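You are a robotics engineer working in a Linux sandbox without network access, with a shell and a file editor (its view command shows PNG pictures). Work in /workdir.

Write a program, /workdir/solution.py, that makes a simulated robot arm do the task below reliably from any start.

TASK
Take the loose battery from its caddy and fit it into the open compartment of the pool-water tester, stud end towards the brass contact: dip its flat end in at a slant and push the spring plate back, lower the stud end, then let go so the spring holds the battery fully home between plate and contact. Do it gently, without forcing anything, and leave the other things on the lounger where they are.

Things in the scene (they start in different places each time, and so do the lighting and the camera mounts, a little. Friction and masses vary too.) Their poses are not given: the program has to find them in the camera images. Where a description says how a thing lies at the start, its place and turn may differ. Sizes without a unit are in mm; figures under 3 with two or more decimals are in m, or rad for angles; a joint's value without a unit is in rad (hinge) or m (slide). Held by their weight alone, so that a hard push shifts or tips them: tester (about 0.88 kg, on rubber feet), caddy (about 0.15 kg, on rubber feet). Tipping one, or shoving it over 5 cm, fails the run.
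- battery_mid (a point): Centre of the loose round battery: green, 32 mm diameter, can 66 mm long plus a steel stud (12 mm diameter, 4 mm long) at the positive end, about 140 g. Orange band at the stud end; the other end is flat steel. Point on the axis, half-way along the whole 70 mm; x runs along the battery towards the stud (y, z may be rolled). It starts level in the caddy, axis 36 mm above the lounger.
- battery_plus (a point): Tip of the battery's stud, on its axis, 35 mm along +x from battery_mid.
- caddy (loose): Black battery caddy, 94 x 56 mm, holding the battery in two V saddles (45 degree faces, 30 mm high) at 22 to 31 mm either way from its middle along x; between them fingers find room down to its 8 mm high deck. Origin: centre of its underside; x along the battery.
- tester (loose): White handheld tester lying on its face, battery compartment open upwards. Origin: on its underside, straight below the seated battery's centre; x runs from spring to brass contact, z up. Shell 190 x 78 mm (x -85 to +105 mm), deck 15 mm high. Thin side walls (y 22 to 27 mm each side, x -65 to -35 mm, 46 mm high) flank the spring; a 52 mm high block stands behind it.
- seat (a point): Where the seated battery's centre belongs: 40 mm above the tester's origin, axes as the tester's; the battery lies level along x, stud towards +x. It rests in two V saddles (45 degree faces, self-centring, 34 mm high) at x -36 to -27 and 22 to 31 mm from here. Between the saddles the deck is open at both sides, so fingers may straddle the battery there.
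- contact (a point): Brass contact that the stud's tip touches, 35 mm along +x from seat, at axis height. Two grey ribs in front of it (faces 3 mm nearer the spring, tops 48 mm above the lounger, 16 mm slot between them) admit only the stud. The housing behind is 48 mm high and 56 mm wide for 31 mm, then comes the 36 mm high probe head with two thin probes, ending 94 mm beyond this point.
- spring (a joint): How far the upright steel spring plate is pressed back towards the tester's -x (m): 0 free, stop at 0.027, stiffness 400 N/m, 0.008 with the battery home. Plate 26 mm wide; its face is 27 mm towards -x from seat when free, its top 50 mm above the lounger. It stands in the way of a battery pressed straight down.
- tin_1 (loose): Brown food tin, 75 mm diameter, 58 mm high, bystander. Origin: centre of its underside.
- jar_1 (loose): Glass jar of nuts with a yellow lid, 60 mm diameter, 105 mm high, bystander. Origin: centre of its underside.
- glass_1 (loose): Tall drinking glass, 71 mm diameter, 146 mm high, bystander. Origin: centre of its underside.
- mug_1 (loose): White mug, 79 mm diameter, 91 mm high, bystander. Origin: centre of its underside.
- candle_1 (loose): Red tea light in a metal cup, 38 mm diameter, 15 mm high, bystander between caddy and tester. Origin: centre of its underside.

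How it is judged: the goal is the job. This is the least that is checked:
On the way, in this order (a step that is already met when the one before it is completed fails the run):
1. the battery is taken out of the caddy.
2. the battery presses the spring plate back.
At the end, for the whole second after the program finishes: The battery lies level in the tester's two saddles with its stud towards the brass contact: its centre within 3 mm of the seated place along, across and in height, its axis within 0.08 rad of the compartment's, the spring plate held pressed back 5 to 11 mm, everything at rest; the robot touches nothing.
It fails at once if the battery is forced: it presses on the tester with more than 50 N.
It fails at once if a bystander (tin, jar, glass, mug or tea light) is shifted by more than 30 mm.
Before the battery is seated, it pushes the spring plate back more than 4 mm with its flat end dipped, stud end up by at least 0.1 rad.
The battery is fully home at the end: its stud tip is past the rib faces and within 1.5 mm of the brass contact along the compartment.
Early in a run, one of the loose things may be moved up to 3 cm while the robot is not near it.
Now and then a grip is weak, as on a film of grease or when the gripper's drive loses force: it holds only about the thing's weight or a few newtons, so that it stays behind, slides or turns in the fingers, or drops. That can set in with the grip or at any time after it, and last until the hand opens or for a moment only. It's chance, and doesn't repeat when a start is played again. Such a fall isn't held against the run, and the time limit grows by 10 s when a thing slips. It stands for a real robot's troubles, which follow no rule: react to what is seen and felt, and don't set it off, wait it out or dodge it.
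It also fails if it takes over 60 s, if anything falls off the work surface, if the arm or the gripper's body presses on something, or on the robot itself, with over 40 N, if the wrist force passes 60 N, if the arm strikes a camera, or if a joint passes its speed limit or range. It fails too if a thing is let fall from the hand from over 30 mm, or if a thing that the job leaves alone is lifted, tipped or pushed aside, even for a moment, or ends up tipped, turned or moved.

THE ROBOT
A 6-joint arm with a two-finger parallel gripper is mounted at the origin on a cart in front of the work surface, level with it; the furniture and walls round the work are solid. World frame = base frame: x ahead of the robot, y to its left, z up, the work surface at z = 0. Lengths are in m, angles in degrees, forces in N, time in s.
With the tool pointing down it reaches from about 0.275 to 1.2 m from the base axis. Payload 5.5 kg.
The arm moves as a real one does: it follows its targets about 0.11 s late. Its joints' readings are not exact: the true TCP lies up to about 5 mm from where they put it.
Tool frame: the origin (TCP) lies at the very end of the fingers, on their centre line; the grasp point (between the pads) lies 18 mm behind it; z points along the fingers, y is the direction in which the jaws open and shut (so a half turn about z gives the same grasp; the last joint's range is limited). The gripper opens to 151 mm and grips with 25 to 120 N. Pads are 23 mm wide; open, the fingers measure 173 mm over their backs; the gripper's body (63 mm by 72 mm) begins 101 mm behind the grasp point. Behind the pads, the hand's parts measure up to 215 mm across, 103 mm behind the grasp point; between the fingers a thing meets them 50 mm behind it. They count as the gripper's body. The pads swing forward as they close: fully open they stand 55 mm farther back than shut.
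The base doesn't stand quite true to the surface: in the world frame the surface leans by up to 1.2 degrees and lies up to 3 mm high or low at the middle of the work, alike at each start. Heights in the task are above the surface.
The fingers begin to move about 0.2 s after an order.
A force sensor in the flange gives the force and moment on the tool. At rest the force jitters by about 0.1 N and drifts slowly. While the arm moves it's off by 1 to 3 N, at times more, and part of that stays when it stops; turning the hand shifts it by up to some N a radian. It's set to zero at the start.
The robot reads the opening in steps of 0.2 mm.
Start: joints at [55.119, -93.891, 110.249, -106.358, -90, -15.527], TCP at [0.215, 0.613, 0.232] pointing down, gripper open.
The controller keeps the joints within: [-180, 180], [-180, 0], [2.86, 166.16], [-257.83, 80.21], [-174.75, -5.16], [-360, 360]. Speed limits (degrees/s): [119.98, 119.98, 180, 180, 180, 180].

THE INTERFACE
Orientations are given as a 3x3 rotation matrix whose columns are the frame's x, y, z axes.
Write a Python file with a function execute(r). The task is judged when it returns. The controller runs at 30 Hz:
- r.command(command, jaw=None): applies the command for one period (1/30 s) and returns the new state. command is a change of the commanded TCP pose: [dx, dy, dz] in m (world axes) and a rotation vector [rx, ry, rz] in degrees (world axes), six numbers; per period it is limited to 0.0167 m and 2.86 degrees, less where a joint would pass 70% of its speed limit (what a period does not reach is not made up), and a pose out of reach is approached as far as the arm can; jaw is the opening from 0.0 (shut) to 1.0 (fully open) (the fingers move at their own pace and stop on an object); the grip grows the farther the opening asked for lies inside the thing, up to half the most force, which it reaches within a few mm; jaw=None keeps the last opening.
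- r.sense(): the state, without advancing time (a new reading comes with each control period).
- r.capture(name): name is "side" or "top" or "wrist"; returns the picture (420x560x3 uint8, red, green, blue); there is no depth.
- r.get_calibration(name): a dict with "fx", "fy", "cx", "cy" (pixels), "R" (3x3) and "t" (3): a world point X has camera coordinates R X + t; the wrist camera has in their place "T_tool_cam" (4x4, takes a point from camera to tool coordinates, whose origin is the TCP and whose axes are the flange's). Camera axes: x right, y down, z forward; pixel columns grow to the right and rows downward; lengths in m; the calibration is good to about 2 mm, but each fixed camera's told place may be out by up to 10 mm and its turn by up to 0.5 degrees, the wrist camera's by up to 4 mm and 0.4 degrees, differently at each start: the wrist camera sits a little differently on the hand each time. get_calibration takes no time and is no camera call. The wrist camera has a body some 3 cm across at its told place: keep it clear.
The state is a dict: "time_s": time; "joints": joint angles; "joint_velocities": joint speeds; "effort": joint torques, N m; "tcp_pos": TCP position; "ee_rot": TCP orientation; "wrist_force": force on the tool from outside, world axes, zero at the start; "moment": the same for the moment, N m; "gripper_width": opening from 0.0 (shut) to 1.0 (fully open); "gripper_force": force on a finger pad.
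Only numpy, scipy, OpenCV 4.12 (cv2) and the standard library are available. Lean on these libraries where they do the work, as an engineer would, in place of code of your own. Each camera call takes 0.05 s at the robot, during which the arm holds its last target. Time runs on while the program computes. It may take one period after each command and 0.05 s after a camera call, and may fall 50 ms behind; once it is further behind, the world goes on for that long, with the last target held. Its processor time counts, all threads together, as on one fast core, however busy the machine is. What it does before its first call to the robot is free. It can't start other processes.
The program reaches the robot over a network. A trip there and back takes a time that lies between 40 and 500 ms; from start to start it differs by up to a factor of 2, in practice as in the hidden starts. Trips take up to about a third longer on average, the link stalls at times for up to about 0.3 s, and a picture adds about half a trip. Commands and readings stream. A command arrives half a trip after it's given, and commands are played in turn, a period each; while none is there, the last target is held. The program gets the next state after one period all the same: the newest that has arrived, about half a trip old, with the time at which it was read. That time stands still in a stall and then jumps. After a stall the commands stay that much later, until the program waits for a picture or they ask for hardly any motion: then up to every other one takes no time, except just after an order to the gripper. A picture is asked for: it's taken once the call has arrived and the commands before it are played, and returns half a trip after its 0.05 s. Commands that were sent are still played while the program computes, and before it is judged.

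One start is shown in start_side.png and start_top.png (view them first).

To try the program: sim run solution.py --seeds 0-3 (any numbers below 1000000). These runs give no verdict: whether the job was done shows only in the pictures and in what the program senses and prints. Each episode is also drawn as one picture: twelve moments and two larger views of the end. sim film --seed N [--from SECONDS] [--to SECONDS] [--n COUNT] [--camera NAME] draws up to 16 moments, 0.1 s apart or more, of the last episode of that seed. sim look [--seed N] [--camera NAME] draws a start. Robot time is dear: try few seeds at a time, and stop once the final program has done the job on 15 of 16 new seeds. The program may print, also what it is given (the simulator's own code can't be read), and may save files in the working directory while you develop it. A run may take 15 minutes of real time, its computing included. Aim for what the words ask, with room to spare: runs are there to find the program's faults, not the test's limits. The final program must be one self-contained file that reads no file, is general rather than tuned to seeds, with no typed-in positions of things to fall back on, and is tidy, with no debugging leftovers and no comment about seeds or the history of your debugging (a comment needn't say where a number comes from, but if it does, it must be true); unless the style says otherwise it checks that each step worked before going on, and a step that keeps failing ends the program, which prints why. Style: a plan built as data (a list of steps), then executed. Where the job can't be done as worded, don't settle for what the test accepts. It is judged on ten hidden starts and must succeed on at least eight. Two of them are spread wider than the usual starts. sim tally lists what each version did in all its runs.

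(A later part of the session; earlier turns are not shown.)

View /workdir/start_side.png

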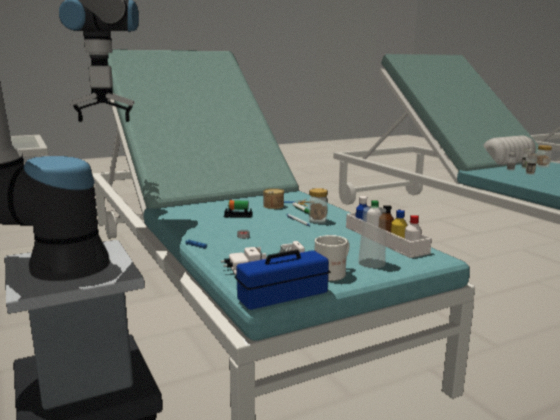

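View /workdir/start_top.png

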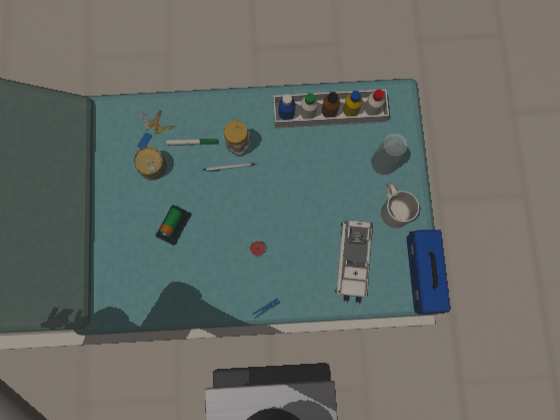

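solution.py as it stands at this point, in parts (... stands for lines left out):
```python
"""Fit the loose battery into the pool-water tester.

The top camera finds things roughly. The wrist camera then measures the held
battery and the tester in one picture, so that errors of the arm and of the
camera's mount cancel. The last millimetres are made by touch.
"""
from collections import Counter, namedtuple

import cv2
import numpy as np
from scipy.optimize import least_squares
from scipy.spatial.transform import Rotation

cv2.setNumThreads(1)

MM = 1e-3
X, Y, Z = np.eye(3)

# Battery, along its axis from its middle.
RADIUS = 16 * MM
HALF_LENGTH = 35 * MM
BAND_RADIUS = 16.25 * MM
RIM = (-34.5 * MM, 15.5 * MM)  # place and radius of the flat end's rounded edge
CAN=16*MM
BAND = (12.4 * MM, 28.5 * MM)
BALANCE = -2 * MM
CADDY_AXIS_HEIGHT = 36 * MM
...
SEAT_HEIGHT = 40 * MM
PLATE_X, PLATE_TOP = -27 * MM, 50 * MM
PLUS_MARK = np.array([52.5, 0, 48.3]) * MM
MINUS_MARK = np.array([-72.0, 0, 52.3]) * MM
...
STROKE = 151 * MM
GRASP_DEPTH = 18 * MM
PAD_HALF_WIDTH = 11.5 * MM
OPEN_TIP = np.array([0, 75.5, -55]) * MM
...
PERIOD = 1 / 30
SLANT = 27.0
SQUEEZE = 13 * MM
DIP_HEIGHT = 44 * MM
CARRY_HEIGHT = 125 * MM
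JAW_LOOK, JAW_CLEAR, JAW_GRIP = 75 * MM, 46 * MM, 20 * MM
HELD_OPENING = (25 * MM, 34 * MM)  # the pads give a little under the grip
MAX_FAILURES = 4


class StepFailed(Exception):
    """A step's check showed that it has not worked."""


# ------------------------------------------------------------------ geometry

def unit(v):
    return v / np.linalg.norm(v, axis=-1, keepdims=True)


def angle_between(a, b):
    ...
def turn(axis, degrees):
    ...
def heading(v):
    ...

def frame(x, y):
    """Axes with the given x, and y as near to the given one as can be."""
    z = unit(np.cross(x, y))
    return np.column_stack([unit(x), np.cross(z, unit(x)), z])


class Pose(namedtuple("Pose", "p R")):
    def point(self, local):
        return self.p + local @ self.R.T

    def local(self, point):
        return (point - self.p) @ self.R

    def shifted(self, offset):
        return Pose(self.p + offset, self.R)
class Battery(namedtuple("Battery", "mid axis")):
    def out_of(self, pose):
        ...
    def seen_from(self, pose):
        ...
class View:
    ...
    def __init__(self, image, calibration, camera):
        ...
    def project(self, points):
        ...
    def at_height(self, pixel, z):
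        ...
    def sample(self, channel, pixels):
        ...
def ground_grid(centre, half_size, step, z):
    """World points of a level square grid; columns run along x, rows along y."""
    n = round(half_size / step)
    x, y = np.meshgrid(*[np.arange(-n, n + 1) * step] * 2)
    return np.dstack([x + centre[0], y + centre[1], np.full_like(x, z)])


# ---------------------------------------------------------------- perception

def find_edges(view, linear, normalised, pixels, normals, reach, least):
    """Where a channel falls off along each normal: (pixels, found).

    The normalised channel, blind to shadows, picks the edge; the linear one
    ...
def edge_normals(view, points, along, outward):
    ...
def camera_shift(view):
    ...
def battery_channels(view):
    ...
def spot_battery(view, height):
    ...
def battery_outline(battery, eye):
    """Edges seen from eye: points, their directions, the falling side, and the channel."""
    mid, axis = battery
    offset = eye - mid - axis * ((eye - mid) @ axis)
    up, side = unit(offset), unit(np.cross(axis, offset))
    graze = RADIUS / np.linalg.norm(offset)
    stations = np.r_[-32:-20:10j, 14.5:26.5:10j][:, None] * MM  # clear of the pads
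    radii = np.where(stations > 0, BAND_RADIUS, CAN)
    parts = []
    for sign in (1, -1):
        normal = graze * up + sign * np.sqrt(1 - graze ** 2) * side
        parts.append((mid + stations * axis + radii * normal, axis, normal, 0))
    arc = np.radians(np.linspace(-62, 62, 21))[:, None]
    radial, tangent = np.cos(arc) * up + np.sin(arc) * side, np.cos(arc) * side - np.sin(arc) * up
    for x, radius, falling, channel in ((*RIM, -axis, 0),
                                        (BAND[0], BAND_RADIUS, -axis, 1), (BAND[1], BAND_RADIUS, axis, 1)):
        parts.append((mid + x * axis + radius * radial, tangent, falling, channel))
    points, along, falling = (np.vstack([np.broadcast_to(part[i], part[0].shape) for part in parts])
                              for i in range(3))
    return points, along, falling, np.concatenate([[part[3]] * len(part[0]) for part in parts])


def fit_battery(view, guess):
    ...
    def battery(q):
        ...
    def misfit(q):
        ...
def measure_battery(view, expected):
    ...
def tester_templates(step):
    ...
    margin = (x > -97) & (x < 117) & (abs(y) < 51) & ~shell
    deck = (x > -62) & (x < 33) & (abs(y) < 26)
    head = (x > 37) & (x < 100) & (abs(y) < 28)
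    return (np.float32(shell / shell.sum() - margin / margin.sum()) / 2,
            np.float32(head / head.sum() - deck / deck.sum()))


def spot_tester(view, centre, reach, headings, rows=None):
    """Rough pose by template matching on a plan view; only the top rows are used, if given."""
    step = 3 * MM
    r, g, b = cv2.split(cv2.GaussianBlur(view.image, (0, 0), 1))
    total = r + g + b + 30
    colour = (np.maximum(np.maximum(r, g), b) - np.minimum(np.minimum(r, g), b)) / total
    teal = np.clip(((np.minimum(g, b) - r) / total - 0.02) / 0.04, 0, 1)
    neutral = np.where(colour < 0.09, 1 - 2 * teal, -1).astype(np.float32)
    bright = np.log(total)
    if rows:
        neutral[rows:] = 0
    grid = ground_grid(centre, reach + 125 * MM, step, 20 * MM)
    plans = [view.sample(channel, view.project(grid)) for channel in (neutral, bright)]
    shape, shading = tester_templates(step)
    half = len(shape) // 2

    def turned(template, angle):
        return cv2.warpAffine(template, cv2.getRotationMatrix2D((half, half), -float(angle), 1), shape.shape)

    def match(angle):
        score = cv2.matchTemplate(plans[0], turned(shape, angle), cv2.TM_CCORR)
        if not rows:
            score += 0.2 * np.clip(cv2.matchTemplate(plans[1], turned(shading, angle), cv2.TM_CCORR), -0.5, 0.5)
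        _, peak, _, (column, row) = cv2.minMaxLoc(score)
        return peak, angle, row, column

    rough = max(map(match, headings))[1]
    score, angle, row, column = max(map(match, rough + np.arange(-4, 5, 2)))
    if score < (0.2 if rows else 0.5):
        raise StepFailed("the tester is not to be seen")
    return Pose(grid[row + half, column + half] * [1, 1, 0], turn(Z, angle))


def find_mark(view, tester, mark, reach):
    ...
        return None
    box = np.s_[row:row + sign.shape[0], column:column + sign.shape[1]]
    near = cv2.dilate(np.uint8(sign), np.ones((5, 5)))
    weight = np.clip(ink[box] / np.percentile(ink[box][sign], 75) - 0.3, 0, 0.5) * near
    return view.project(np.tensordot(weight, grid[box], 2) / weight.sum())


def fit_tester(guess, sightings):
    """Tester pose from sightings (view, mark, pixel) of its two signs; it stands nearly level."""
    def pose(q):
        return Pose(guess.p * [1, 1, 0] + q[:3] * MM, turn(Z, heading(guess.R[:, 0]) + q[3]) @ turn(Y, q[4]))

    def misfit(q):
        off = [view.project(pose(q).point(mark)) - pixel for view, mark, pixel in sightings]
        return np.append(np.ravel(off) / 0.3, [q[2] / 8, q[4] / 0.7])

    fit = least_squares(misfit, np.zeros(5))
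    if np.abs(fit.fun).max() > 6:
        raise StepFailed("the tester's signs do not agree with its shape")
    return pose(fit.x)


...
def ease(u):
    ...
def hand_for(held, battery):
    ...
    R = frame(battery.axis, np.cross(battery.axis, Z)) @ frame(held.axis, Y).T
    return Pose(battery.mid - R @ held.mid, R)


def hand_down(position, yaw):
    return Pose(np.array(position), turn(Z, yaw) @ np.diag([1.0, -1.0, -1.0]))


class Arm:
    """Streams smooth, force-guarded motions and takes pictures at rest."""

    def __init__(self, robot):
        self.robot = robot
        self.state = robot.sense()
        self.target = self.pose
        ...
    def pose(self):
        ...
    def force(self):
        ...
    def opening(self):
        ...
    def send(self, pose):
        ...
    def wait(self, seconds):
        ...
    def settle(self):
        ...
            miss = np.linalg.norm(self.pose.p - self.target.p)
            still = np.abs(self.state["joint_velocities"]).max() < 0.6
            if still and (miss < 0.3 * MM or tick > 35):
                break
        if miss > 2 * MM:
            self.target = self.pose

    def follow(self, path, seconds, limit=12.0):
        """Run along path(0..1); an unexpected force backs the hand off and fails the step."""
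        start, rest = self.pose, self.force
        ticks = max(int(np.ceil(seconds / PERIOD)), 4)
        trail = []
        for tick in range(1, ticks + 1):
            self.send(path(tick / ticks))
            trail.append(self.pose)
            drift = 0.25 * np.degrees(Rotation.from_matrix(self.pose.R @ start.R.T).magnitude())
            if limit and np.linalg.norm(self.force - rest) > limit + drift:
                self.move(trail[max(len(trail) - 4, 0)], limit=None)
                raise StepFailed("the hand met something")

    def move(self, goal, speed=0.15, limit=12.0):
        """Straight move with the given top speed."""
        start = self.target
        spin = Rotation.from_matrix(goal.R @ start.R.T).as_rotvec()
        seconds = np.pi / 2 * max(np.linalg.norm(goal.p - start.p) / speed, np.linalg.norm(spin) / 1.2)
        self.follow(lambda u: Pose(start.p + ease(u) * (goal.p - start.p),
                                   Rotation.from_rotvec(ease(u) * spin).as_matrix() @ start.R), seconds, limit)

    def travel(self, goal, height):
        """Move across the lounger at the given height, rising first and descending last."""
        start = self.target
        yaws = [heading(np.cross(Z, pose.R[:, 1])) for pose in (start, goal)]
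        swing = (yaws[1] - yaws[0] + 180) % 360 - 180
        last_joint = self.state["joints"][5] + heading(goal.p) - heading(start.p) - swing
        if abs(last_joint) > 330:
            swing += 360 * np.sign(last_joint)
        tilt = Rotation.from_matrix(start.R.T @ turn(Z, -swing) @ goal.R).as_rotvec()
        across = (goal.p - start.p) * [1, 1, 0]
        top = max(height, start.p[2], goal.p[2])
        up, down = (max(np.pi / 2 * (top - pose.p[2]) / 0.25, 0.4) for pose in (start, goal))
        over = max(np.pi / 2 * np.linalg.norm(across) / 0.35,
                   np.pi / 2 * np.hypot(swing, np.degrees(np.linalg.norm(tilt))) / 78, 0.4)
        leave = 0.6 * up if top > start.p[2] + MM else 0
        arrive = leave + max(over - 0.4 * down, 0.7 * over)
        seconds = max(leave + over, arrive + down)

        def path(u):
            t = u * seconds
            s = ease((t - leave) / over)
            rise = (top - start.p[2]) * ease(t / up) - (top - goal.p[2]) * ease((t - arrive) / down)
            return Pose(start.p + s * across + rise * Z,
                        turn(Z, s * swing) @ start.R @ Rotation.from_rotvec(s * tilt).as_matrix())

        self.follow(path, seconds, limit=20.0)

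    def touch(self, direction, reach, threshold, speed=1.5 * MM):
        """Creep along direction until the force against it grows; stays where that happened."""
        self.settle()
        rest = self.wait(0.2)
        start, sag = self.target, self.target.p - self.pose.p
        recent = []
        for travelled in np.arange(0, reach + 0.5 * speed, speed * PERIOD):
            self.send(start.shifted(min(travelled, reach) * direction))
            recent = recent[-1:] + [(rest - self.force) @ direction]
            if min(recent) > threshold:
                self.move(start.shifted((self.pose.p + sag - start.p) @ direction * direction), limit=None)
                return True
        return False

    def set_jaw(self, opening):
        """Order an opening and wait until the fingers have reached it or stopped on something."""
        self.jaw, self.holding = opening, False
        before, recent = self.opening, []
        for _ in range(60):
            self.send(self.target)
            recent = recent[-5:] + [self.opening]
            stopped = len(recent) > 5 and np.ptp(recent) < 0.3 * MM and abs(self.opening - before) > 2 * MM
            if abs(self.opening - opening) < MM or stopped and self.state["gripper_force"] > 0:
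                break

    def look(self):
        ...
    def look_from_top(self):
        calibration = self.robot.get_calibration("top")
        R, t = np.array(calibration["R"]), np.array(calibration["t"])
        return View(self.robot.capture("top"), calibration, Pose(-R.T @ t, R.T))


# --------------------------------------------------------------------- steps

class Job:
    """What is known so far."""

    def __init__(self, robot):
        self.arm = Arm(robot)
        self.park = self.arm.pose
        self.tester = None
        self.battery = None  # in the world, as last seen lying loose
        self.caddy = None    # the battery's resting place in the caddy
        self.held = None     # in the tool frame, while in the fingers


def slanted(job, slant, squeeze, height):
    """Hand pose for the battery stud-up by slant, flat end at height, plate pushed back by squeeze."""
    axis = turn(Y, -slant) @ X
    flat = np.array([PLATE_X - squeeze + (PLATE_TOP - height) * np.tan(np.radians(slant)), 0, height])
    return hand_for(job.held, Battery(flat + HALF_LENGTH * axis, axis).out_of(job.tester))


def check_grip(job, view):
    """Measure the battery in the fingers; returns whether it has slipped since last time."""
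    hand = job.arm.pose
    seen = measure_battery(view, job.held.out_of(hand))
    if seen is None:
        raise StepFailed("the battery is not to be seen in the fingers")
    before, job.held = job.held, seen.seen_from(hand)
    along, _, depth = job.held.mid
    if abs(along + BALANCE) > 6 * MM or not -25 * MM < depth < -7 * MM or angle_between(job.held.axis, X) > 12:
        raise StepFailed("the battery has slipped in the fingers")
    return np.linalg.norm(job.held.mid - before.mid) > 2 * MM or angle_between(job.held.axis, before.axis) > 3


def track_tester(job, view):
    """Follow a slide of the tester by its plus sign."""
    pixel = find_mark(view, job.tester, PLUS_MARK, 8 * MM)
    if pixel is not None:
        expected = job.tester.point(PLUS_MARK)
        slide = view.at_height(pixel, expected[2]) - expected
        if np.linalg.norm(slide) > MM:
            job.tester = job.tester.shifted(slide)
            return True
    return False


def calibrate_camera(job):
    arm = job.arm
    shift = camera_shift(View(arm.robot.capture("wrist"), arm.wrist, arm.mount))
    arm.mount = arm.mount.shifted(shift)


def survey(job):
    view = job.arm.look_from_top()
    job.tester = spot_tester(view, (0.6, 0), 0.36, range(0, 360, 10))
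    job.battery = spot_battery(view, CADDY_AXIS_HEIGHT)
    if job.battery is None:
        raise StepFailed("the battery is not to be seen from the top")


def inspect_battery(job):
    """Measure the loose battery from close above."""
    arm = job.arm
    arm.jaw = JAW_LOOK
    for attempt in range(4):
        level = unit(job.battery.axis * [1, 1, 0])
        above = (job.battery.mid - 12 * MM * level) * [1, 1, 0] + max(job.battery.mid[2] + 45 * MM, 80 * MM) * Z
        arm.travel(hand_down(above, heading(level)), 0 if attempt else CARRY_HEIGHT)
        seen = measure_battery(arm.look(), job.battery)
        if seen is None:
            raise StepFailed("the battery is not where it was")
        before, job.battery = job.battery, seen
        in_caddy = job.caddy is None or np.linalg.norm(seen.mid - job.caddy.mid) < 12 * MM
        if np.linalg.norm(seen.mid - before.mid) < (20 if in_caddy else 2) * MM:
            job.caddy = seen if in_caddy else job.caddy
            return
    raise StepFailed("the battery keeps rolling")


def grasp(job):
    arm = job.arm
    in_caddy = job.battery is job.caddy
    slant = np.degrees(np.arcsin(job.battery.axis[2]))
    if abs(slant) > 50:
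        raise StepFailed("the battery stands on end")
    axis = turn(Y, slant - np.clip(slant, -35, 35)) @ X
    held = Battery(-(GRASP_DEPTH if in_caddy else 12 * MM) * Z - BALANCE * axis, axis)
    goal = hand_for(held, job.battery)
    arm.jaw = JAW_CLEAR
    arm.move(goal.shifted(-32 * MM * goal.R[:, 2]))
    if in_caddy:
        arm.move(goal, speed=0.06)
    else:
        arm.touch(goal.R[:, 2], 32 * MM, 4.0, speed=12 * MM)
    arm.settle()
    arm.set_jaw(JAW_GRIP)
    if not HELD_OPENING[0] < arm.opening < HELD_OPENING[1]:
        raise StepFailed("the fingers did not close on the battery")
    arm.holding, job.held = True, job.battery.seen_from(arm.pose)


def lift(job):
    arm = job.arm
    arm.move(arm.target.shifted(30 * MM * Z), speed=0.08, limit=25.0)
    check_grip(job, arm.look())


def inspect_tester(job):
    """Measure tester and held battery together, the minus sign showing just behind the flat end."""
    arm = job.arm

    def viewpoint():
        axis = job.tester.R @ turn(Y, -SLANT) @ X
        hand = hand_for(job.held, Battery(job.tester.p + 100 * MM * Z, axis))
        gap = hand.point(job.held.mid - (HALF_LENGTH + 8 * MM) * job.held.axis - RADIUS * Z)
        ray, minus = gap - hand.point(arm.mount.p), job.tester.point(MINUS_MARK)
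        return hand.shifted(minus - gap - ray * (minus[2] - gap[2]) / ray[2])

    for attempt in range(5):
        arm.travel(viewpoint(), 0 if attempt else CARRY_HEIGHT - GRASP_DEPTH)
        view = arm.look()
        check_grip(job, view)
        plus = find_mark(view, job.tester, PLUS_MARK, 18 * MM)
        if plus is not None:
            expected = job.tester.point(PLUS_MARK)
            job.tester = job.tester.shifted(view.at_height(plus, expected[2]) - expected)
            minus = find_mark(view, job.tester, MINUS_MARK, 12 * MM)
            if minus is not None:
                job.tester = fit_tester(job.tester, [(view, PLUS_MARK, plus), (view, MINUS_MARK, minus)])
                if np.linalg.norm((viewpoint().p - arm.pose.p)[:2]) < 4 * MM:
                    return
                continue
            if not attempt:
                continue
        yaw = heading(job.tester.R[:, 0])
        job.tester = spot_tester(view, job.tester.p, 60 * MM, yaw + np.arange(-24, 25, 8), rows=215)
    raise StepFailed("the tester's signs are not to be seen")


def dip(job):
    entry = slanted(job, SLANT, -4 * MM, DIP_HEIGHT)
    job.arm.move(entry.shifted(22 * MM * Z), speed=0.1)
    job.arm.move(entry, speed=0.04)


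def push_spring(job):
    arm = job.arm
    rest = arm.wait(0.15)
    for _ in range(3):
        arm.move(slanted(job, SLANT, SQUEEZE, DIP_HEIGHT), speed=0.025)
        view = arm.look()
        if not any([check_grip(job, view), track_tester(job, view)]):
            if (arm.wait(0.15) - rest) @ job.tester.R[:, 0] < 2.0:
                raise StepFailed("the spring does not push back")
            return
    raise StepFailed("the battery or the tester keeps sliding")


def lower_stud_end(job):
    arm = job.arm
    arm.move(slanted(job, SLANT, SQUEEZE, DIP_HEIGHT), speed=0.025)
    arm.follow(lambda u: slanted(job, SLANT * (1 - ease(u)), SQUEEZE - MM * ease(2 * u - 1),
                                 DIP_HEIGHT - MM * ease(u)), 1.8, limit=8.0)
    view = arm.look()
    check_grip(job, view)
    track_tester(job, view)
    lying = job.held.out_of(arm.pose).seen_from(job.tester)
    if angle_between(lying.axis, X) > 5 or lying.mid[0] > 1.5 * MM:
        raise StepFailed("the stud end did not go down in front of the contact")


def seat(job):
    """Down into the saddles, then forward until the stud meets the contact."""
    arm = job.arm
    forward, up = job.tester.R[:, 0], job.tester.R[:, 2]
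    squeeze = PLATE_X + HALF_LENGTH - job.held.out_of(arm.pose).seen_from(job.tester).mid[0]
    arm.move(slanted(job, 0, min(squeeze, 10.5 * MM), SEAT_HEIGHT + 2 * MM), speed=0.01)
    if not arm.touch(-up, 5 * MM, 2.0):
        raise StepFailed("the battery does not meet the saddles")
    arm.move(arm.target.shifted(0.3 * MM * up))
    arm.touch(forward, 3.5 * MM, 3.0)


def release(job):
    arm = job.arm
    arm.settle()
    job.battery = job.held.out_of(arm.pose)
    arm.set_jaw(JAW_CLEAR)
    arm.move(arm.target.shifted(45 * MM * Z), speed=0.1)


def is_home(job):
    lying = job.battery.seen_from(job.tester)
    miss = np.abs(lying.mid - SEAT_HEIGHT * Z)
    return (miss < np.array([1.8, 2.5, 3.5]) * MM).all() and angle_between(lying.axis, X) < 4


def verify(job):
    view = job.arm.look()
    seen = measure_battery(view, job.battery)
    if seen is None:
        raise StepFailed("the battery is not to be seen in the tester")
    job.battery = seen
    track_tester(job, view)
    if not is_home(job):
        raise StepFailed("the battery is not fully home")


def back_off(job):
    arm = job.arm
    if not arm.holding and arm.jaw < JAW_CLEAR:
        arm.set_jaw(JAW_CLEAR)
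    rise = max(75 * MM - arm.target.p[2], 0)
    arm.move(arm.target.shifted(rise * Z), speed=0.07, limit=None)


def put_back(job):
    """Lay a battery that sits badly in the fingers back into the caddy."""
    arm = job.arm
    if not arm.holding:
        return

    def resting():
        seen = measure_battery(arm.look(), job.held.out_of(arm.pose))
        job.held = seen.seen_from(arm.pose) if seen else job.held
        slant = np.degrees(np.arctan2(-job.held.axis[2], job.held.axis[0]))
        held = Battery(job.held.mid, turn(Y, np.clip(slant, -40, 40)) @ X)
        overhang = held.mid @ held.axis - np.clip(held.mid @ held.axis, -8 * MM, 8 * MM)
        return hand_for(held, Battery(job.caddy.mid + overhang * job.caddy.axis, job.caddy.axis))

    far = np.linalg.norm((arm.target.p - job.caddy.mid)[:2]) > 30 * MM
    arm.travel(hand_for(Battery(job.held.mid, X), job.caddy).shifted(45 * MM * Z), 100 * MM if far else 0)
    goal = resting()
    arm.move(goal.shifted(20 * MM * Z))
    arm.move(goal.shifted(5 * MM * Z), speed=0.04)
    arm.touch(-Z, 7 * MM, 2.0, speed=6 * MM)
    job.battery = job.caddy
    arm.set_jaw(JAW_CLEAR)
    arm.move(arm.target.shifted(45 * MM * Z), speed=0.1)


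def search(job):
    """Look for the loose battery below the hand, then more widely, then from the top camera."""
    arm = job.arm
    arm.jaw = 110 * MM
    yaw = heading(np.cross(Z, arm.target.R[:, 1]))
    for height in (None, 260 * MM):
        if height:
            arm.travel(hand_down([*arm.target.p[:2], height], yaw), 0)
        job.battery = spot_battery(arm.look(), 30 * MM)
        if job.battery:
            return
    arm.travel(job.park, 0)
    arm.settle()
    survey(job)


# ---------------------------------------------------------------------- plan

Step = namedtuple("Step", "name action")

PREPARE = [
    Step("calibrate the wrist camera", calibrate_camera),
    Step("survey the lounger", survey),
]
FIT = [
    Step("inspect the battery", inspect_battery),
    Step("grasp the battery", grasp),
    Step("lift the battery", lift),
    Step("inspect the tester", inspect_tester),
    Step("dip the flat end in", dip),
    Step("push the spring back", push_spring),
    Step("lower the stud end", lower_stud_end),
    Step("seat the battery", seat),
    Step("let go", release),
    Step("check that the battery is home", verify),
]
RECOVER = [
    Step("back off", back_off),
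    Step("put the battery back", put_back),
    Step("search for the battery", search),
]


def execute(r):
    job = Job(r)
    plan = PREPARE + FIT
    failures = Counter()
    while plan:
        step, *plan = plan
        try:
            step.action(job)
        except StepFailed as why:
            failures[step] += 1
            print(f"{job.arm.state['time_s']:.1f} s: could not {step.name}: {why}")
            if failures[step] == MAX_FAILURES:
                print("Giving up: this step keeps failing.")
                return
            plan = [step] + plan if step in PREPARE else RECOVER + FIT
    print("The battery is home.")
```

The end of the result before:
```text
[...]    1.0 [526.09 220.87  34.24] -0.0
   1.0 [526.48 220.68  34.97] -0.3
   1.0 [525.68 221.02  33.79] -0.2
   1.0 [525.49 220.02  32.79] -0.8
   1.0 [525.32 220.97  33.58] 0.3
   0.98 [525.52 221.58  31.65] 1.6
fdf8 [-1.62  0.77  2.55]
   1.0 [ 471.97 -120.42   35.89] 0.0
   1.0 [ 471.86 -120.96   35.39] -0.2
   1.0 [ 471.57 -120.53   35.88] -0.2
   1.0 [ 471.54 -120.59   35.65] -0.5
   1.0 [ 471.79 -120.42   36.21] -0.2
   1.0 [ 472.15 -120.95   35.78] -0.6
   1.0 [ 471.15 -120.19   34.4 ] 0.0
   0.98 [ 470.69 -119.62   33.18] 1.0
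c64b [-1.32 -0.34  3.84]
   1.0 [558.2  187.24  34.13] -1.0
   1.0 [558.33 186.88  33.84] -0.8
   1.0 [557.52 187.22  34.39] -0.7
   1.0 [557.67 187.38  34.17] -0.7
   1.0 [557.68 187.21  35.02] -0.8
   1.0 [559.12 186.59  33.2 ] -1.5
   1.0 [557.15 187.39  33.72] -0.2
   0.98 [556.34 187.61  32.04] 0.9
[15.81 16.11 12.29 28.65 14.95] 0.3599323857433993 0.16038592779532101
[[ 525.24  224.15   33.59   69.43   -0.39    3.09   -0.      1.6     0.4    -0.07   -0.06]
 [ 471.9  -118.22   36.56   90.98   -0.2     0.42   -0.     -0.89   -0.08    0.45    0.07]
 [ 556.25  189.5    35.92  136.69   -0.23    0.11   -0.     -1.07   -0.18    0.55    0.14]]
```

```bash
cd /workdir; python3 - <<'E'
import re
s=open('solution.py').read()
def sub(a,b):
    global s
    assert s.count(a)==1,a
    s=s.replace(a,b)
def cut(a,b,new):
    global s
    i=s.index(a); j=s.index(b,i) if b else len(s); s=s[:i]+new+s[j:]
cut("# Battery, along","class StepFailed",'''# Battery: places are along its axis, from its middle towards the stud.
RADIUS = 16 * MM
HALF_LENGTH = 35 * MM
BALANCE = -2 * MM
# Its paintwork as the wrist camera sees it.
GREEN_RADIUS, BAND_RADIUS = 15.8 * MM, 16.1 * MM
BAND = (12.3 * MM, 28.65 * MM)
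RIM = (-34.5 * MM, 15 * MM)  # place and radius of the flat end's rounded edge

# Tester, in its own frame.
SEAT_HEIGHT = 40 * MM
PLATE_X, PLATE_TOP = -27 * MM, 50 * MM
PLUS_MARK = np.array([52.5, 0, 48.3]) * MM
MINUS_MARK = np.array([-72.0, 0, 52.3]) * MM

# What a fingertip could land on: (x from, x to, half width, height).
TESTER_BLOCKS = np.array([[-85, 105, 39, 15], [-80, -35, 29, 52], [-36, -27, 20, 50],
                          [19, 66, 29, 48], [66, 129, 33, 36]]) * MM
CADDY_BLOCKS = np.array([[-47, 47, 28, 8], [-47, -22, 28, 30], [22, 47, 28, 30]]) * MM
CADDY_AXIS_HEIGHT = 36 * MM

# Hand, in the tool frame.
STROKE = 151 * MM
GRASP_DEPTH = 18 * MM
PAD_HALF_WIDTH, FINGER_THICKNESS = 11.5 * MM, 11 * MM
OPEN_TIP = np.array([0, 75.5, -55]) * MM
JAW_SEARCH, JAW_LOOK, JAW_CLEAR, JAW_GRIP = np.array([110, 75, 46, 20]) * MM
HELD_OPENING = (25 * MM, 34 * MM)  # the pads give a little under the grip

# How the job is done.
PERIOD = 1 / 30
SLANT = 30.0
SQUEEZE, RELEASE_SQUEEZE = 12.5 * MM, 9.5 * MM
DIP_HEIGHT, LEVEL_HEIGHT = 46 * MM, 45 * MM
CARRY_HEIGHT = 110 * MM
MAX_FAILURES = 4


''')
sub("BAND_RADIUS, CAN)","BAND_RADIUS, GREEN_RADIUS)")
cut("def spot_tester","def fit_tester",'''def turned(template, degrees):
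    """A plan-view template turned about its middle."""
    rows, columns = template.shape
    rotation = cv2.getRotationMatrix2D((columns // 2, rows // 2), -float(degrees), 1)
    return cv2.warpAffine(template, rotation, (columns, rows))


def spot_tester(view):
    """Rough pose by template matching on a plan view of all that the arm can reach ahead."""
    step = 3 * MM
    r, g, b = cv2.split(cv2.GaussianBlur(view.image, (0, 0), 1))
    total = r + g + b + 30
    colour = (np.maximum(np.maximum(r, g), b) - np.minimum(np.minimum(r, g), b)) / total
    teal = np.clip(((np.minimum(g, b) - r) / total - 0.02) / 0.04, 0, 1)
    neutral = np.where(colour < 0.09, 1 - 2 * teal, -1).astype(np.float32)
    grid = ground_grid((0.6, 0), 0.51, step, 20 * MM)
    plans = [view.sample(channel, view.project(grid)) for channel in (neutral, np.log(total))]
    templates = tester_templates(step)
    half = len(templates[0]) // 2

    def match(angle):
        shape, shading = (cv2.matchTemplate(plan, turned(template, angle), cv2.TM_CCORR)
                          for plan, template in zip(plans, templates))
        _, peak, _, (column, row) = cv2.minMaxLoc(shape + 0.2 * np.clip(shading, -0.5, 0.5))
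        return peak, angle, row, column

    rough = max(map(match, range(0, 360, 10)))[1]
    score, angle, row, column = max(map(match, rough + np.arange(-4, 5, 2)))
    if score < 0.5:
        raise StepFailed("the tester is not to be seen from the top")
    return Pose(grid[row + half, column + half] * [1, 1, 0], turn(Z, angle))


Sighting = namedtuple("Sighting", "pixel turn")


def find_mark(view, tester, mark, reach, turns=(0,)):
    """The tester's black plus or minus sign, sought near its expected place; or None."""
    step = 0.4 * MM
    grid = tester.point(mark + ground_grid((0, 0), reach + 12 * MM, step, 0))
    patch = view.sample(view.image.mean(2), view.project(grid))
    paper = cv2.morphologyEx(cv2.GaussianBlur(patch, (0, 0), 1.2), cv2.MORPH_CLOSE,
                             cv2.getStructuringElement(cv2.MORPH_ELLIPSE, (17, 17)))
    ink = np.clip(1 - patch / (paper + 1), 0, 1)
    x, y = (ground_grid((0, 0), 8 * MM, step, 0)[..., i] / MM for i in (0, 1))
    bar = (abs(x) < 1.4) & (abs(y) < 6.1)
    upright = np.float32(bar | bar.T if mark is PLUS_MARK else bar[:, 10:-10])

    def match(angle):
        template = cv2.GaussianBlur(turned(upright, angle), (0, 0), 1.2)
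        _, peak, _, (column, row) = cv2.minMaxLoc(cv2.matchTemplate(ink, template, cv2.TM_CCOEFF_NORMED))
        return peak, angle, row, column

    score, angle, row, column = max(map(match, turns))
    if score < 0.82:
        return None
    sign = turned(upright, angle) > 0.5
    box = np.s_[row:row + sign.shape[0], column:column + sign.shape[1]]
    near = cv2.dilate(np.uint8(sign), np.ones((5, 5)))
    weight = np.clip(ink[box] / np.percentile(ink[box][sign], 75) - 0.3, 0, 0.4) * near
    return Sighting(view.project(np.tensordot(weight, grid[box], 2) / weight.sum()), angle)


def tester_at_plus(view, tester, plus):
    """The tester slid and turned on the lounger so that its plus sign is as sighted."""
    R = turn(Z, plus.turn) @ tester.R
    return Pose(view.at_height(plus.pixel, tester.point(PLUS_MARK)[2]) - R @ PLUS_MARK, R)


''')
cut("def fit_tester","# ------------",'''def fit_tester(view, guess, plus, minus):
    """Pose of the level tester from its two signs; their known distance gives the height."""
    def pose(q):
        return Pose(guess.p + q[:3] * MM, turn(Z, q[3]) @ guess.R)

    marks, pixels = np.array([PLUS_MARK, MINUS_MARK]), np.array([plus.pixel, minus.pixel])
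    tester = pose(least_squares(lambda q: (view.project(pose(q).point(marks)) - pixels).ravel(), np.zeros(4)).x)
    if abs(tester.p[2]) > 15 * MM:
        raise StepFailed("the tester's signs do not agree with its size")
    return tester


''')
cut("    def follow(","    def travel(",'''    def follow(self, path, seconds, limit):
        """Run along path(0..1); a sudden force backs the hand off and fails the step.

        Only changes of force count, as the sensor's zero shifts when the hand turns.
        """
        ticks = max(int(np.ceil(seconds / PERIOD)), 4)
        recent = deque([(self.pose, self.force)], maxlen=8)
        for tick in range(1, ticks + 1):
            self.send(path(tick / ticks))
            if limit and np.linalg.norm(self.force - recent[0][1]) > limit:
                self.move(recent[len(recent) // 2][0], limit=None)
                raise StepFailed("the hand met something")
            recent.append((self.pose, self.force))

    def move(self, goal, speed=0.15, limit=10.0):
        """Straight move with the given top speed."""
        start = self.target
        spin = Rotation.from_matrix(goal.R @ start.R.T).as_rotvec()
        seconds = np.pi / 2 * max(np.linalg.norm(goal.p - start.p) / speed, np.linalg.norm(spin) / 0.8)
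        self.follow(lambda u: Pose(start.p + ease(u) * (goal.p - start.p),
                                   Rotation.from_rotvec(ease(u) * spin).as_matrix() @ start.R), seconds, limit)

''')
sub("import Counter, namedtuple","import Counter, deque, namedtuple")
cut("    def touch(","    def set_jaw",'''    def touch(self, direction, reach, speed, threshold=2.5):
        """Creep along direction until a force opposes; stays there and returns whether one did."""
        self.settle()
        rest = self.wait(0.15)
        start, sag = self.target, self.target.p - self.pose.p
        forces, stamps = deque([0.0], maxlen=2), deque([0.0], maxlen=3)
        travelled = 0.0
        while travelled < reach + 0.4 * speed:
            if stamps[0] != self.state["time_s"]:  # no advance while the link stalls
                travelled += speed * PERIOD
            stamps.append(self.state["time_s"])
            self.send(start.shifted(min(travelled, reach) * direction))
            forces.append((rest - self.force) @ direction)
            if min(forces) > threshold:
                self.move(start.shifted((self.pose.p + sag - start.p) @ direction * direction), limit=None)
                return True
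        return False

''')
cut("class Job:","# ---------------------------------------------------------------------- plan",'''class Job:
    """What is known so far."""

    def __init__(self, robot):
        self.arm = Arm(robot)
        self.park = self.arm.pose
        self.tester = None
        self.battery = None  # in the world, while it lies at a known place
        self.held = None     # in the tool frame, while it is in the fingers
        self.caddy = None    # the battery's resting pose in the caddy
        self.spring_pushed = False
        self.home = False

    @property
    def held_in_tester(self):
        return self.held.out_of(self.arm.pose).seen_from(self.tester)


def slanted(job, slant, squeeze, height):
    """Hand pose for the battery stud-up by slant, flat end at height, plate pushed back by squeeze."""
    axis = turn(Y, -slant) @ X
    flat = np.array([PLATE_X - squeeze + (PLATE_TOP - height) * np.tan(np.radians(slant)), 0, height])
    return hand_for(job.held, Battery(flat + HALF_LENGTH * axis, axis).out_of(job.tester))


def measure_grip(job, view):
    """Measure the battery in the fingers; returns whether it has slipped since last time."""
    hand = job.arm.pose
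    seen = measure_battery(view, job.held.out_of(hand))
    if seen is None:
        raise StepFailed("the battery is not to be seen in the fingers")
    before, job.held = job.held, seen.seen_from(hand)
    return np.linalg.norm(job.held.mid - before.mid) > 2.5 * MM or angle_between(job.held.axis, before.axis) > 3


def check_grip(job, view):
    """As measure_grip, but fails unless the battery sits well enough to be fitted."""
    slipped = measure_grip(job, view)
    along, _, depth = job.held.mid
    if abs(along + BALANCE) > 7 * MM or not -25 * MM < depth < -6 * MM or angle_between(job.held.axis, X) > 12:
        raise StepFailed("the battery sits badly in the fingers")
    return slipped


def track_tester(job, view):
    """Refresh the tester's place by its plus sign; returns whether it has slid."""
    plus = find_mark(view, job.tester, PLUS_MARK, 10 * MM)
    before = job.tester
    if plus:
        job.tester = tester_at_plus(view, before, plus)
    return np.linalg.norm(job.tester.p - before.p) > 1.5 * MM


def check_home(job, view):
    """Note whether the loose battery, just measured in this view, lies seated in the tester."""
    track_tester(job, view)
    lying = job.battery.seen_from(job.tester)
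    miss = np.abs(lying.mid - SEAT_HEIGHT * Z)
    job.home = (miss < np.array([1.5, 2.5, 3.0]) * MM).all() and angle_between(lying.axis, X) < 4


def has_room(job, hand):
    """Whether the open fingertips stay clear of the tester and the caddy."""
    across = np.linspace(0, FINGER_THICKNESS, 3) + JAW_CLEAR / 2
    tips = hand.point(np.array([[x, y, 0] for x in np.linspace(-1, 1, 5) * PAD_HALF_WIDTH
                                for y in np.r_[across, -across]]))
    caddy = Pose(job.caddy.mid - CADDY_AXIS_HEIGHT * Z, turn(Z, heading(job.caddy.axis)))
    for thing, blocks in ((job.tester, TESTER_BLOCKS), (caddy, CADDY_BLOCKS)):
        x, y, z = thing.local(tips).T
        for low, high, half_width, top in blocks + np.array([-1, 1, 1, 1]) * MM:
            if ((x > low) & (x < high) & (abs(y) < half_width) & (z < top)).any():
                return False
    return True


def stray_grasp(job):
    """Hand pose for a battery outside the caddy: as deep and central as there is room for."""
    slant = np.degrees(np.arcsin(job.battery.axis[2]))
    if abs(slant) > 55:
        raise StepFailed("the battery stands on end")
    for depth, lean, offset in product((12, 9, 6, 3), (35, 0), (0, 4, -4, 10, -10, 16, -16)):
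        axis = turn(Y, slant - np.clip(slant, -lean, lean)) @ X
        hand = hand_for(Battery(-depth * MM * Z + (offset * MM - BALANCE) * axis, axis), job.battery)
        if has_room(job, hand):
            return hand
    raise StepFailed("there is no room for the fingers beside the battery")


def calibrate_camera(job):
    arm = job.arm
    shift = camera_shift(View(arm.robot.capture("wrist"), arm.wrist, arm.mount))
    arm.mount = arm.mount.shifted(shift)


def survey(job):
    view = job.arm.look_from_top()
    job.tester = spot_tester(view)
    job.battery = spot_battery(view, CADDY_AXIS_HEIGHT)
    if job.battery is None:
        raise StepFailed("the battery is not to be seen from the top")


def inspect_battery(job):
    """Measure the loose battery from close above; one that has strayed must also lie still."""
    arm = job.arm
    arm.jaw = JAW_LOOK
    for _ in range(5):
        before = job.battery
        level = unit(before.axis * [1, 1, 0])
        above = (before.mid - 12 * MM * level) * [1, 1, 0] + max(before.mid[2] + 40 * MM, 76 * MM) * Z
        arm.travel(hand_down(above, heading(level)))
        view = arm.look()
        job.battery = measure_battery(view, before)
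        if job.battery is None:
            raise StepFailed("the battery is not where it was")
        moved = (job.battery.mid - before.mid) * [1, 1, 0.3]
        if job.caddy is None or rests_in_caddy(job):
            if np.linalg.norm(moved) < 25 * MM:
                job.caddy = job.battery
                return
        elif np.linalg.norm(moved) < 1.5 * MM:
            if job.spring_pushed:
                check_home(job, view)
            return
    raise StepFailed("the battery keeps rolling")


def rests_in_caddy(job):
    miss = job.battery.mid - job.caddy.mid
    return np.linalg.norm(miss) < 8 * MM and angle_between(job.battery.axis, job.caddy.axis) < 5


def grasp(job):
    arm = job.arm
    arm.jaw = JAW_CLEAR
    if rests_in_caddy(job):
        goal = hand_for(Battery(-GRASP_DEPTH * Z - BALANCE * X, X), job.battery)
        arm.move(goal.shifted(40 * MM * Z))
        arm.move(goal, speed=0.07)
    else:
        goal = stray_grasp(job)
        approach = goal.R[:, 2]
        arm.move(goal.shifted(-45 * MM * approach))
        arm.move(goal.shifted(-12 * MM * approach), speed=0.05)
        arm.touch(approach, 12 * MM, 5 * MM)
    arm.settle()
    arm.set_jaw(JAW_GRIP)
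    lying, job.battery = job.battery, None
    if not HELD_OPENING[0] < arm.opening < HELD_OPENING[1]:
        raise StepFailed("the fingers did not close on the battery")
    arm.holding, job.held = True, lying.seen_from(arm.pose)


def lift(job):
    arm = job.arm
    arm.move(arm.target.shifted(30 * MM * Z), speed=0.08, limit=25.0)
    check_grip(job, arm.look())


def inspect_tester(job):
    """Measure tester and held battery together, the minus sign showing just behind the flat end."""
    arm = job.arm

    def viewpoint(height):
        axis = job.tester.R @ turn(Y, -SLANT) @ X
        hand = hand_for(job.held, Battery(job.tester.p + height * Z, axis))
        gap = job.held.mid - (HALF_LENGTH + 8 * MM) * job.held.axis - RADIUS * Z
        gap[1] = -0.5 * arm.mount.p[1]  # the line of sight must also pass between the finger links
        ray, minus = hand.R @ (gap - arm.mount.p), job.tester.point(MINUS_MARK)
        gap = hand.point(gap)
        return hand.shifted(minus - gap - ray * (minus[2] - gap[2]) / ray[2])

    placed = False
    for _ in range(5):
        arm.travel(viewpoint(100 * MM) if placed else viewpoint(122 * MM).shifted(-30 * MM * job.tester.R[:, 0]))
        view = arm.look()
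        check_grip(job, view)
        plus = find_mark(view, job.tester, PLUS_MARK, (15 if placed else 60) * MM, range(-24, 25, 6))
        if plus is None:
            if not placed:
                job.tester = job.tester.shifted(-20 * MM * job.tester.R[:, 0])
            placed = False
            continue
        job.tester = tester_at_plus(view, job.tester, plus if abs(plus.turn) > 6 else plus._replace(turn=0))
        minus = placed and find_mark(view, job.tester, MINUS_MARK, 20 * MM, (-6, 0, 6))
        if minus:
            job.tester = fit_tester(view, job.tester, plus, minus)
            if np.linalg.norm((viewpoint(100 * MM).p - arm.pose.p)[:2]) < 6 * MM:
                return
        placed = True
    raise StepFailed("the tester's signs are not to be seen")


def dip(job):
    entry = slanted(job, SLANT, -4 * MM, DIP_HEIGHT)
    job.arm.move(entry.shifted(22 * MM * Z), speed=0.1)
    job.arm.move(entry, speed=0.03, limit=7.0)


def push_spring(job):
    arm = job.arm
    arm.settle()
    rest = arm.wait(0.15)
    for _ in range(3):
        arm.move(slanted(job, SLANT, SQUEEZE, DIP_HEIGHT), speed=0.022, limit=7.0)
        view = arm.look()
        if not any([check_grip(job, view), track_tester(job, view)]):
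            if (arm.wait(0.15) - rest) @ job.tester.R[:, 0] < 2.0:
                raise StepFailed("the spring does not push back")
            job.spring_pushed = True
            return
    raise StepFailed("the battery or the tester keeps sliding")


def lower_stud_end(job):
    """Pivot about the flat end, which keeps the plate back."""
    arm = job.arm

    def path(u):
        s = (u + ease(u)) / 2
        return slanted(job, SLANT * (1 - s), SQUEEZE, DIP_HEIGHT + s * (LEVEL_HEIGHT - DIP_HEIGHT))

    arm.move(path(0), speed=0.02)
    arm.follow(path, 3.2, limit=6.0)
    view = arm.look()
    check_grip(job, view)
    track_tester(job, view)
    lying = job.held_in_tester
    if angle_between(lying.axis, X) > 5 or lying.mid[0] > 1.5 * MM:
        raise StepFailed("the stud end did not go down in front of the contact")


def seat(job):
    """Bring the stud close to the contact, then feel for the saddles."""
    arm = job.arm
    lying = job.held_in_tester
    squeeze = min(PLATE_X + HALF_LENGTH - lying.mid[0], RELEASE_SQUEEZE)
    arm.move(slanted(job, 0, squeeze, min(lying.mid[2], SEAT_HEIGHT + 3.5 * MM)), speed=0.008, limit=8.0)
    if not arm.touch(-Z, 6.5 * MM, 2.5 * MM):
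        measure_grip(job, arm.look())
    if job.held_in_tester.mid[2] > SEAT_HEIGHT + 3.5 * MM:
        raise StepFailed("the battery does not go down into the saddles")


def release(job):
    arm = job.arm
    job.battery = job.held.out_of(arm.pose)
    arm.set_jaw(JAW_CLEAR)
    if arm.opening < JAW_CLEAR - 3 * MM:
        raise StepFailed("the fingers did not open")
    arm.move(arm.target.shifted(45 * MM * Z), speed=0.1)


def verify(job):
    view = job.arm.look()
    job.battery = measure_battery(view, job.battery)
    if job.battery is None:
        raise StepFailed("the battery is not to be seen in the tester")
    check_home(job, view)
    if not job.home:
        raise StepFailed("the battery is not fully home")


def back_off(job):
    """Straight up, clear of the tester's top."""
    arm = job.arm
    if not arm.holding and arm.jaw < JAW_CLEAR:
        arm.set_jaw(JAW_CLEAR)
    arm.move(arm.target.shifted(max(76 * MM - arm.target.p[2], 0) * Z), speed=0.07, limit=None)


def put_back(job):
    """Lay a battery that is still in the fingers into the caddy, to be gripped afresh."""
    arm = job.arm
    if not arm.holding:
        return
    arm.travel(hand_for(Battery(job.held.mid, X), job.caddy).shifted(45 * MM * Z))
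    measure_grip(job, arm.look())
    slant = np.degrees(np.arctan2(-job.held.axis[2], job.held.axis[0]))
    held = Battery(job.held.mid, turn(Y, np.clip(slant, -45, 45)) @ X)
    offset = held.mid @ held.axis
    overhang = offset - np.clip(offset, -8 * MM, 8 * MM)  # the fingers must fit between the saddles
    goal = hand_for(held, Battery(job.caddy.mid + overhang * job.caddy.axis, job.caddy.axis))
    arm.move(goal.shifted(28 * MM * Z))
    arm.move(goal.shifted(4 * MM * Z), speed=0.04)
    arm.touch(-Z, 7 * MM, 4 * MM)
    job.battery = job.held.out_of(arm.pose)
    arm.set_jaw(JAW_CLEAR)


def search(job):
    """Look for a lost battery below the hand, then more widely, then from the top camera."""
    arm = job.arm
    if job.battery:
        return
    arm.jaw = JAW_SEARCH
    job.battery = spot_battery(arm.look(), 30 * MM)
    if job.battery is None:
        arm.travel(hand_down([*arm.target.p[:2], 260 * MM], yaw_of(arm.target)))
        job.battery = spot_battery(arm.look(), 30 * MM)
    if job.battery is None:
        arm.travel(job.park)
        arm.settle()
        job.battery = spot_battery(arm.look_from_top(), 30 * MM)
    if job.battery is None:
        raise StepFailed("the battery is nowhere to be seen")


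''')
sub("namedtuple\n\nimport","namedtuple\nfrom itertools import product\n\nimport")
sub('''    def travel(self, goal, height):
        """Move across the lounger at the given height, rising first and descending last."""
        start = self.target
        yaws = [heading(np.cross(Z, pose.R[:, 1])) for pose in (start, goal)]
        swing = (yaws[1] - yaws[0] + 180) % 360 - 180
''','''    def travel(self, goal):
        """Move across the lounger, rising first and descending last."""
        start = self.target
        swing = (yaw_of(goal) - yaw_of(start) + 180) % 360 - 180
''')
sub("top = max(height, start.p[2], goal.p[2])","top = max(start.p[2], goal.p[2], CARRY_HEIGHT if np.linalg.norm(across) > 60 * MM else 0)")
sub("leave = 0.6 * up if top > start.p[2] + MM else 0","leave = 0.75 * up if top > start.p[2] + 10 * MM else 0")
sub("limit=20.0)","limit=16.0)")
sub('''class Arm:''','''def yaw_of(hand):
    return heading(np.cross(Z, hand.R[:, 1]))


class Arm:''')
sub("    while plan:\n","    while not job.home:\n")
open('solution.py','w').write(s)
h=open('harness.py').read()
h=h.replace("        s.tick+=1\n","        s.tick+=1\n        if s.log and s.log[-1][1]['time_s']>58.5: raise SystemExit\n")
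h=h.replace("    finally:\n        n=","    except SystemExit: print('HARNESS STOP')\n    finally:\n        n=")
open('harness.py','w').write(h)
E
(cat solution.py harness.py; echo "MAX_FAILURES=1") > dev.py; sim run dev.py --seeds 1-3
```

```text
seed 1: ran (28.85 s, 0.19 s of it while the program computed)
  peaks (forces smoothed over 0.04 s; joint_speed as a share of its limit): {'wrist_N': 10.26, 'joint_speed': 0.43}
  printed:
      0.0 calibrate_camera
      0.0 survey           inT [123.1 377.   36. ] [-48.6   0. ] F [0. 0. 0.] T [525. 231.   0.] -162.0
      5.5 inspect_battery  inT [120.9 396.3  35.8] [-48.9  -1.2] F [-4.2 -5.9  0.4] T [525. 231.   0.] -162.0
      7.6 grasp            held [  2.4  -0.  -17.6] [ 0. -0.] w 29.2 g 60 inT [121.1 396.   35.4] [-48.9  -1.2] F [-2.3 -7.7  8.4] T [525. 231.   0.] -162.0
      8.6 lift             held [  2.7  -0.1 -18.1] [-0.1 -0.2] w 29.2 g 61 inT [121.4 395.7  65.9] [-48.9  -1. ] F [-3.9 -5.7 -1.3] T [525. 231.   0.] -162.0
     12.8 inspect_tester   held [  2.8  -0.1 -18.5] [-0.1 -0.3] w 29.2 g 61 inT [-25.   -2.9 101.9] [-0.1 28.5] F [ -3.2 -10.9  -2.8] T [557.7 207.2  -2.1] -161.9
     14.6 dip              held [  2.8  -0.1 -18.5] [-0.1 -0.3] w 29.2 g 61 inT [ 9.6 -0.  63.5] [-0.  28.6] F [ -3.4 -11.1  -3.4] T [557.7 207.2  -2.1] -161.9
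     19.2 push_spring      held [  2.8  -0.1 -18.5] [-0.  -0.2] w 29.2 g 61 inT [-6.9  0.  63.7] [-0.  28.7] F [ 1.6 -9.5 -1.4] T [559.3 208.2  -2.1] -161.9
     24.1 lower_stud_end   held [  2.7  -0.1 -18.2] [0.  0.1] w 29.2 g 61 inT [-0.9  0.  44.8] [-0.1 -0.3] F [  1.7 -11.   -0.7] T [562.8 209.4  -2.1] -161.9
     25.7 seat             held [  2.7  -0.1 -18.2] [0.  0.1] w 29.2 g 62 inT [-0.3  0.  41.6] [0. 0.] F [ 3.1 -9.9  6.5] T [562.8 209.4  -2.1] -161.9
     26.8 release          inT [-0.2  0.1 41.3] [-0.  0.] F [ -0.9 -10.4   0.3] T [562.8 209.4  -2.1] -161.9
     27.5 verify           inT [ 0.   0.2 41.5] [-0.1 -0.6] F [ -1.5 -10.9  -0.4] T [562.9 209.3  -2.1] -161.9
    The battery is home.
    d/r_02ba.pkl
seed 2: ran (8.19 s, 0.09 s of it while the program computed)
  peaks (forces smoothed over 0.04 s; joint_speed as a share of its limit): {'wrist_N': 12.11, 'joint_speed': 0.31}
  printed:
      0.0 calibrate_camera
      0.0 survey           inT [ 102.1 -302.6   36. ] [-57.2   0. ] F [0. 0. 0.] T [546. -90.   0.] 164.0
      3.9 inspect_battery  inT [ 104.9 -293.3   34.8] [-57.1  -0.3] F [-0.1  0.3  0.4] T [546. -90.   0.] 164.0
      6.0 grasp            held [  1.9  -0.2 -17.7] [0. 0.] w 29.2 g 60 inT [ 105.1 -293.2   34.5] [-57.1  -0.3] F [3.6 0.9 8.4] T [546. -90.   0.] 164.0
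      6.8 lift            
    6.8 s: could not lift the battery: the battery has left the fingers
    Giving up: this step keeps failing.
    d/r_4108.pkl
seed 3: ran (30.06 s, 0.13 s of it while the program computed)
  peaks (forces smoothed over 0.04 s; joint_speed as a share of its limit): {'wrist_N': 16.48, 'joint_speed': 0.43}
  printed:
      0.0 calibrate_camera
      0.0 survey           inT [ 73.4 237.   36. ] [-57.2   0. ] F [0. 0. 0.] T [528. 117.   0.] -176.0
      5.3 inspect_battery  inT [ 72.6 232.9  37.2] [-57.2   0.2] F [ 0.5 -0.2 -0.5] T [528. 117.   0.] -176.0
      7.3 grasp            held [  2.2  -0.3 -17.6] [ 0. -0.] w 29.0 g 59 inT [ 72.9 232.7  36.9] [-57.2   0.2] F [ 3.8 -3.3 10.4] T [528. 117.   0.] -176.0
      8.5 lift             held [  2.6  -0.1 -17.4] [-0.   0.1] w 29.0 g 61 inT [ 72.6 232.2  66.6] [-57.2   0.1] F [ 0.5 -0.1 -2.5] T [528. 117.   0.] -176.0
     12.9 inspect_tester   held [  1.9  -0.1 -16.3] [0.  1.1] w 29.0 g 61 inT [-25.8  -1.4 102.4] [ 0.6 28.6] F [ 2.7  0.7 -1.3] T [552.9 112.3  -2.3] -176.7
     14.7 dip              held [  1.9  -0.1 -16.3] [0.  1.1] w 29.0 g 61 inT [ 9.6  0.  63.5] [-0.  28.6] F [ 2.9  0.4 -1.5] T [552.9 112.3  -2.3] -176.7
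     19.6 push_spring      held [  2.2  -0.1 -16.7] [0. 1.] w 29.0 g 61 inT [-6.8 -0.  63.7] [ 0.  28.6] F [7.2 2.3 2.1] T [556.2 113.2  -2.3] -176.7
     24.5 lower_stud_end   held [  2.5  -0.1 -17.2] [-0.   0.8] w 29.0 g 61 inT [-1.1  0.  45.5] [0.  0.3] F [ 6.1  0.5 -1.5] T [559.3 113.4  -2.3] -176.7
     26.9 seat             held [  2.5  -0.1 -17.2] [-0.   0.8] w 29.0 g 62 inT [-0.4 -0.  43.1] [-0.  0.] F [10.6  1.3 11. ] T [559.3 113.4  -2.3] -176.7
     28.1 release          inT [-0.2  0.1 42.7] [-0.  0.] F [ 2.5  0.9 -0.5] T [559.3 113.4  -2.3] -176.7
     28.7 verify           inT [ 0.4  0.2 42.9] [-0.1 -0.2] F [ 2.7  0.4 -0.7] T [559.4 113.1  -2.3] -176.7
    The battery is home.
    d/r_fdf8.pkl
seed 1 drawn, picture: /workdir/pics/film_33_1.png
seed 2 drawn, picture: /workdir/pics/film_33_2.png
seed 3 drawn, picture: /workdir/pics/film_33_3.png
3 run
```

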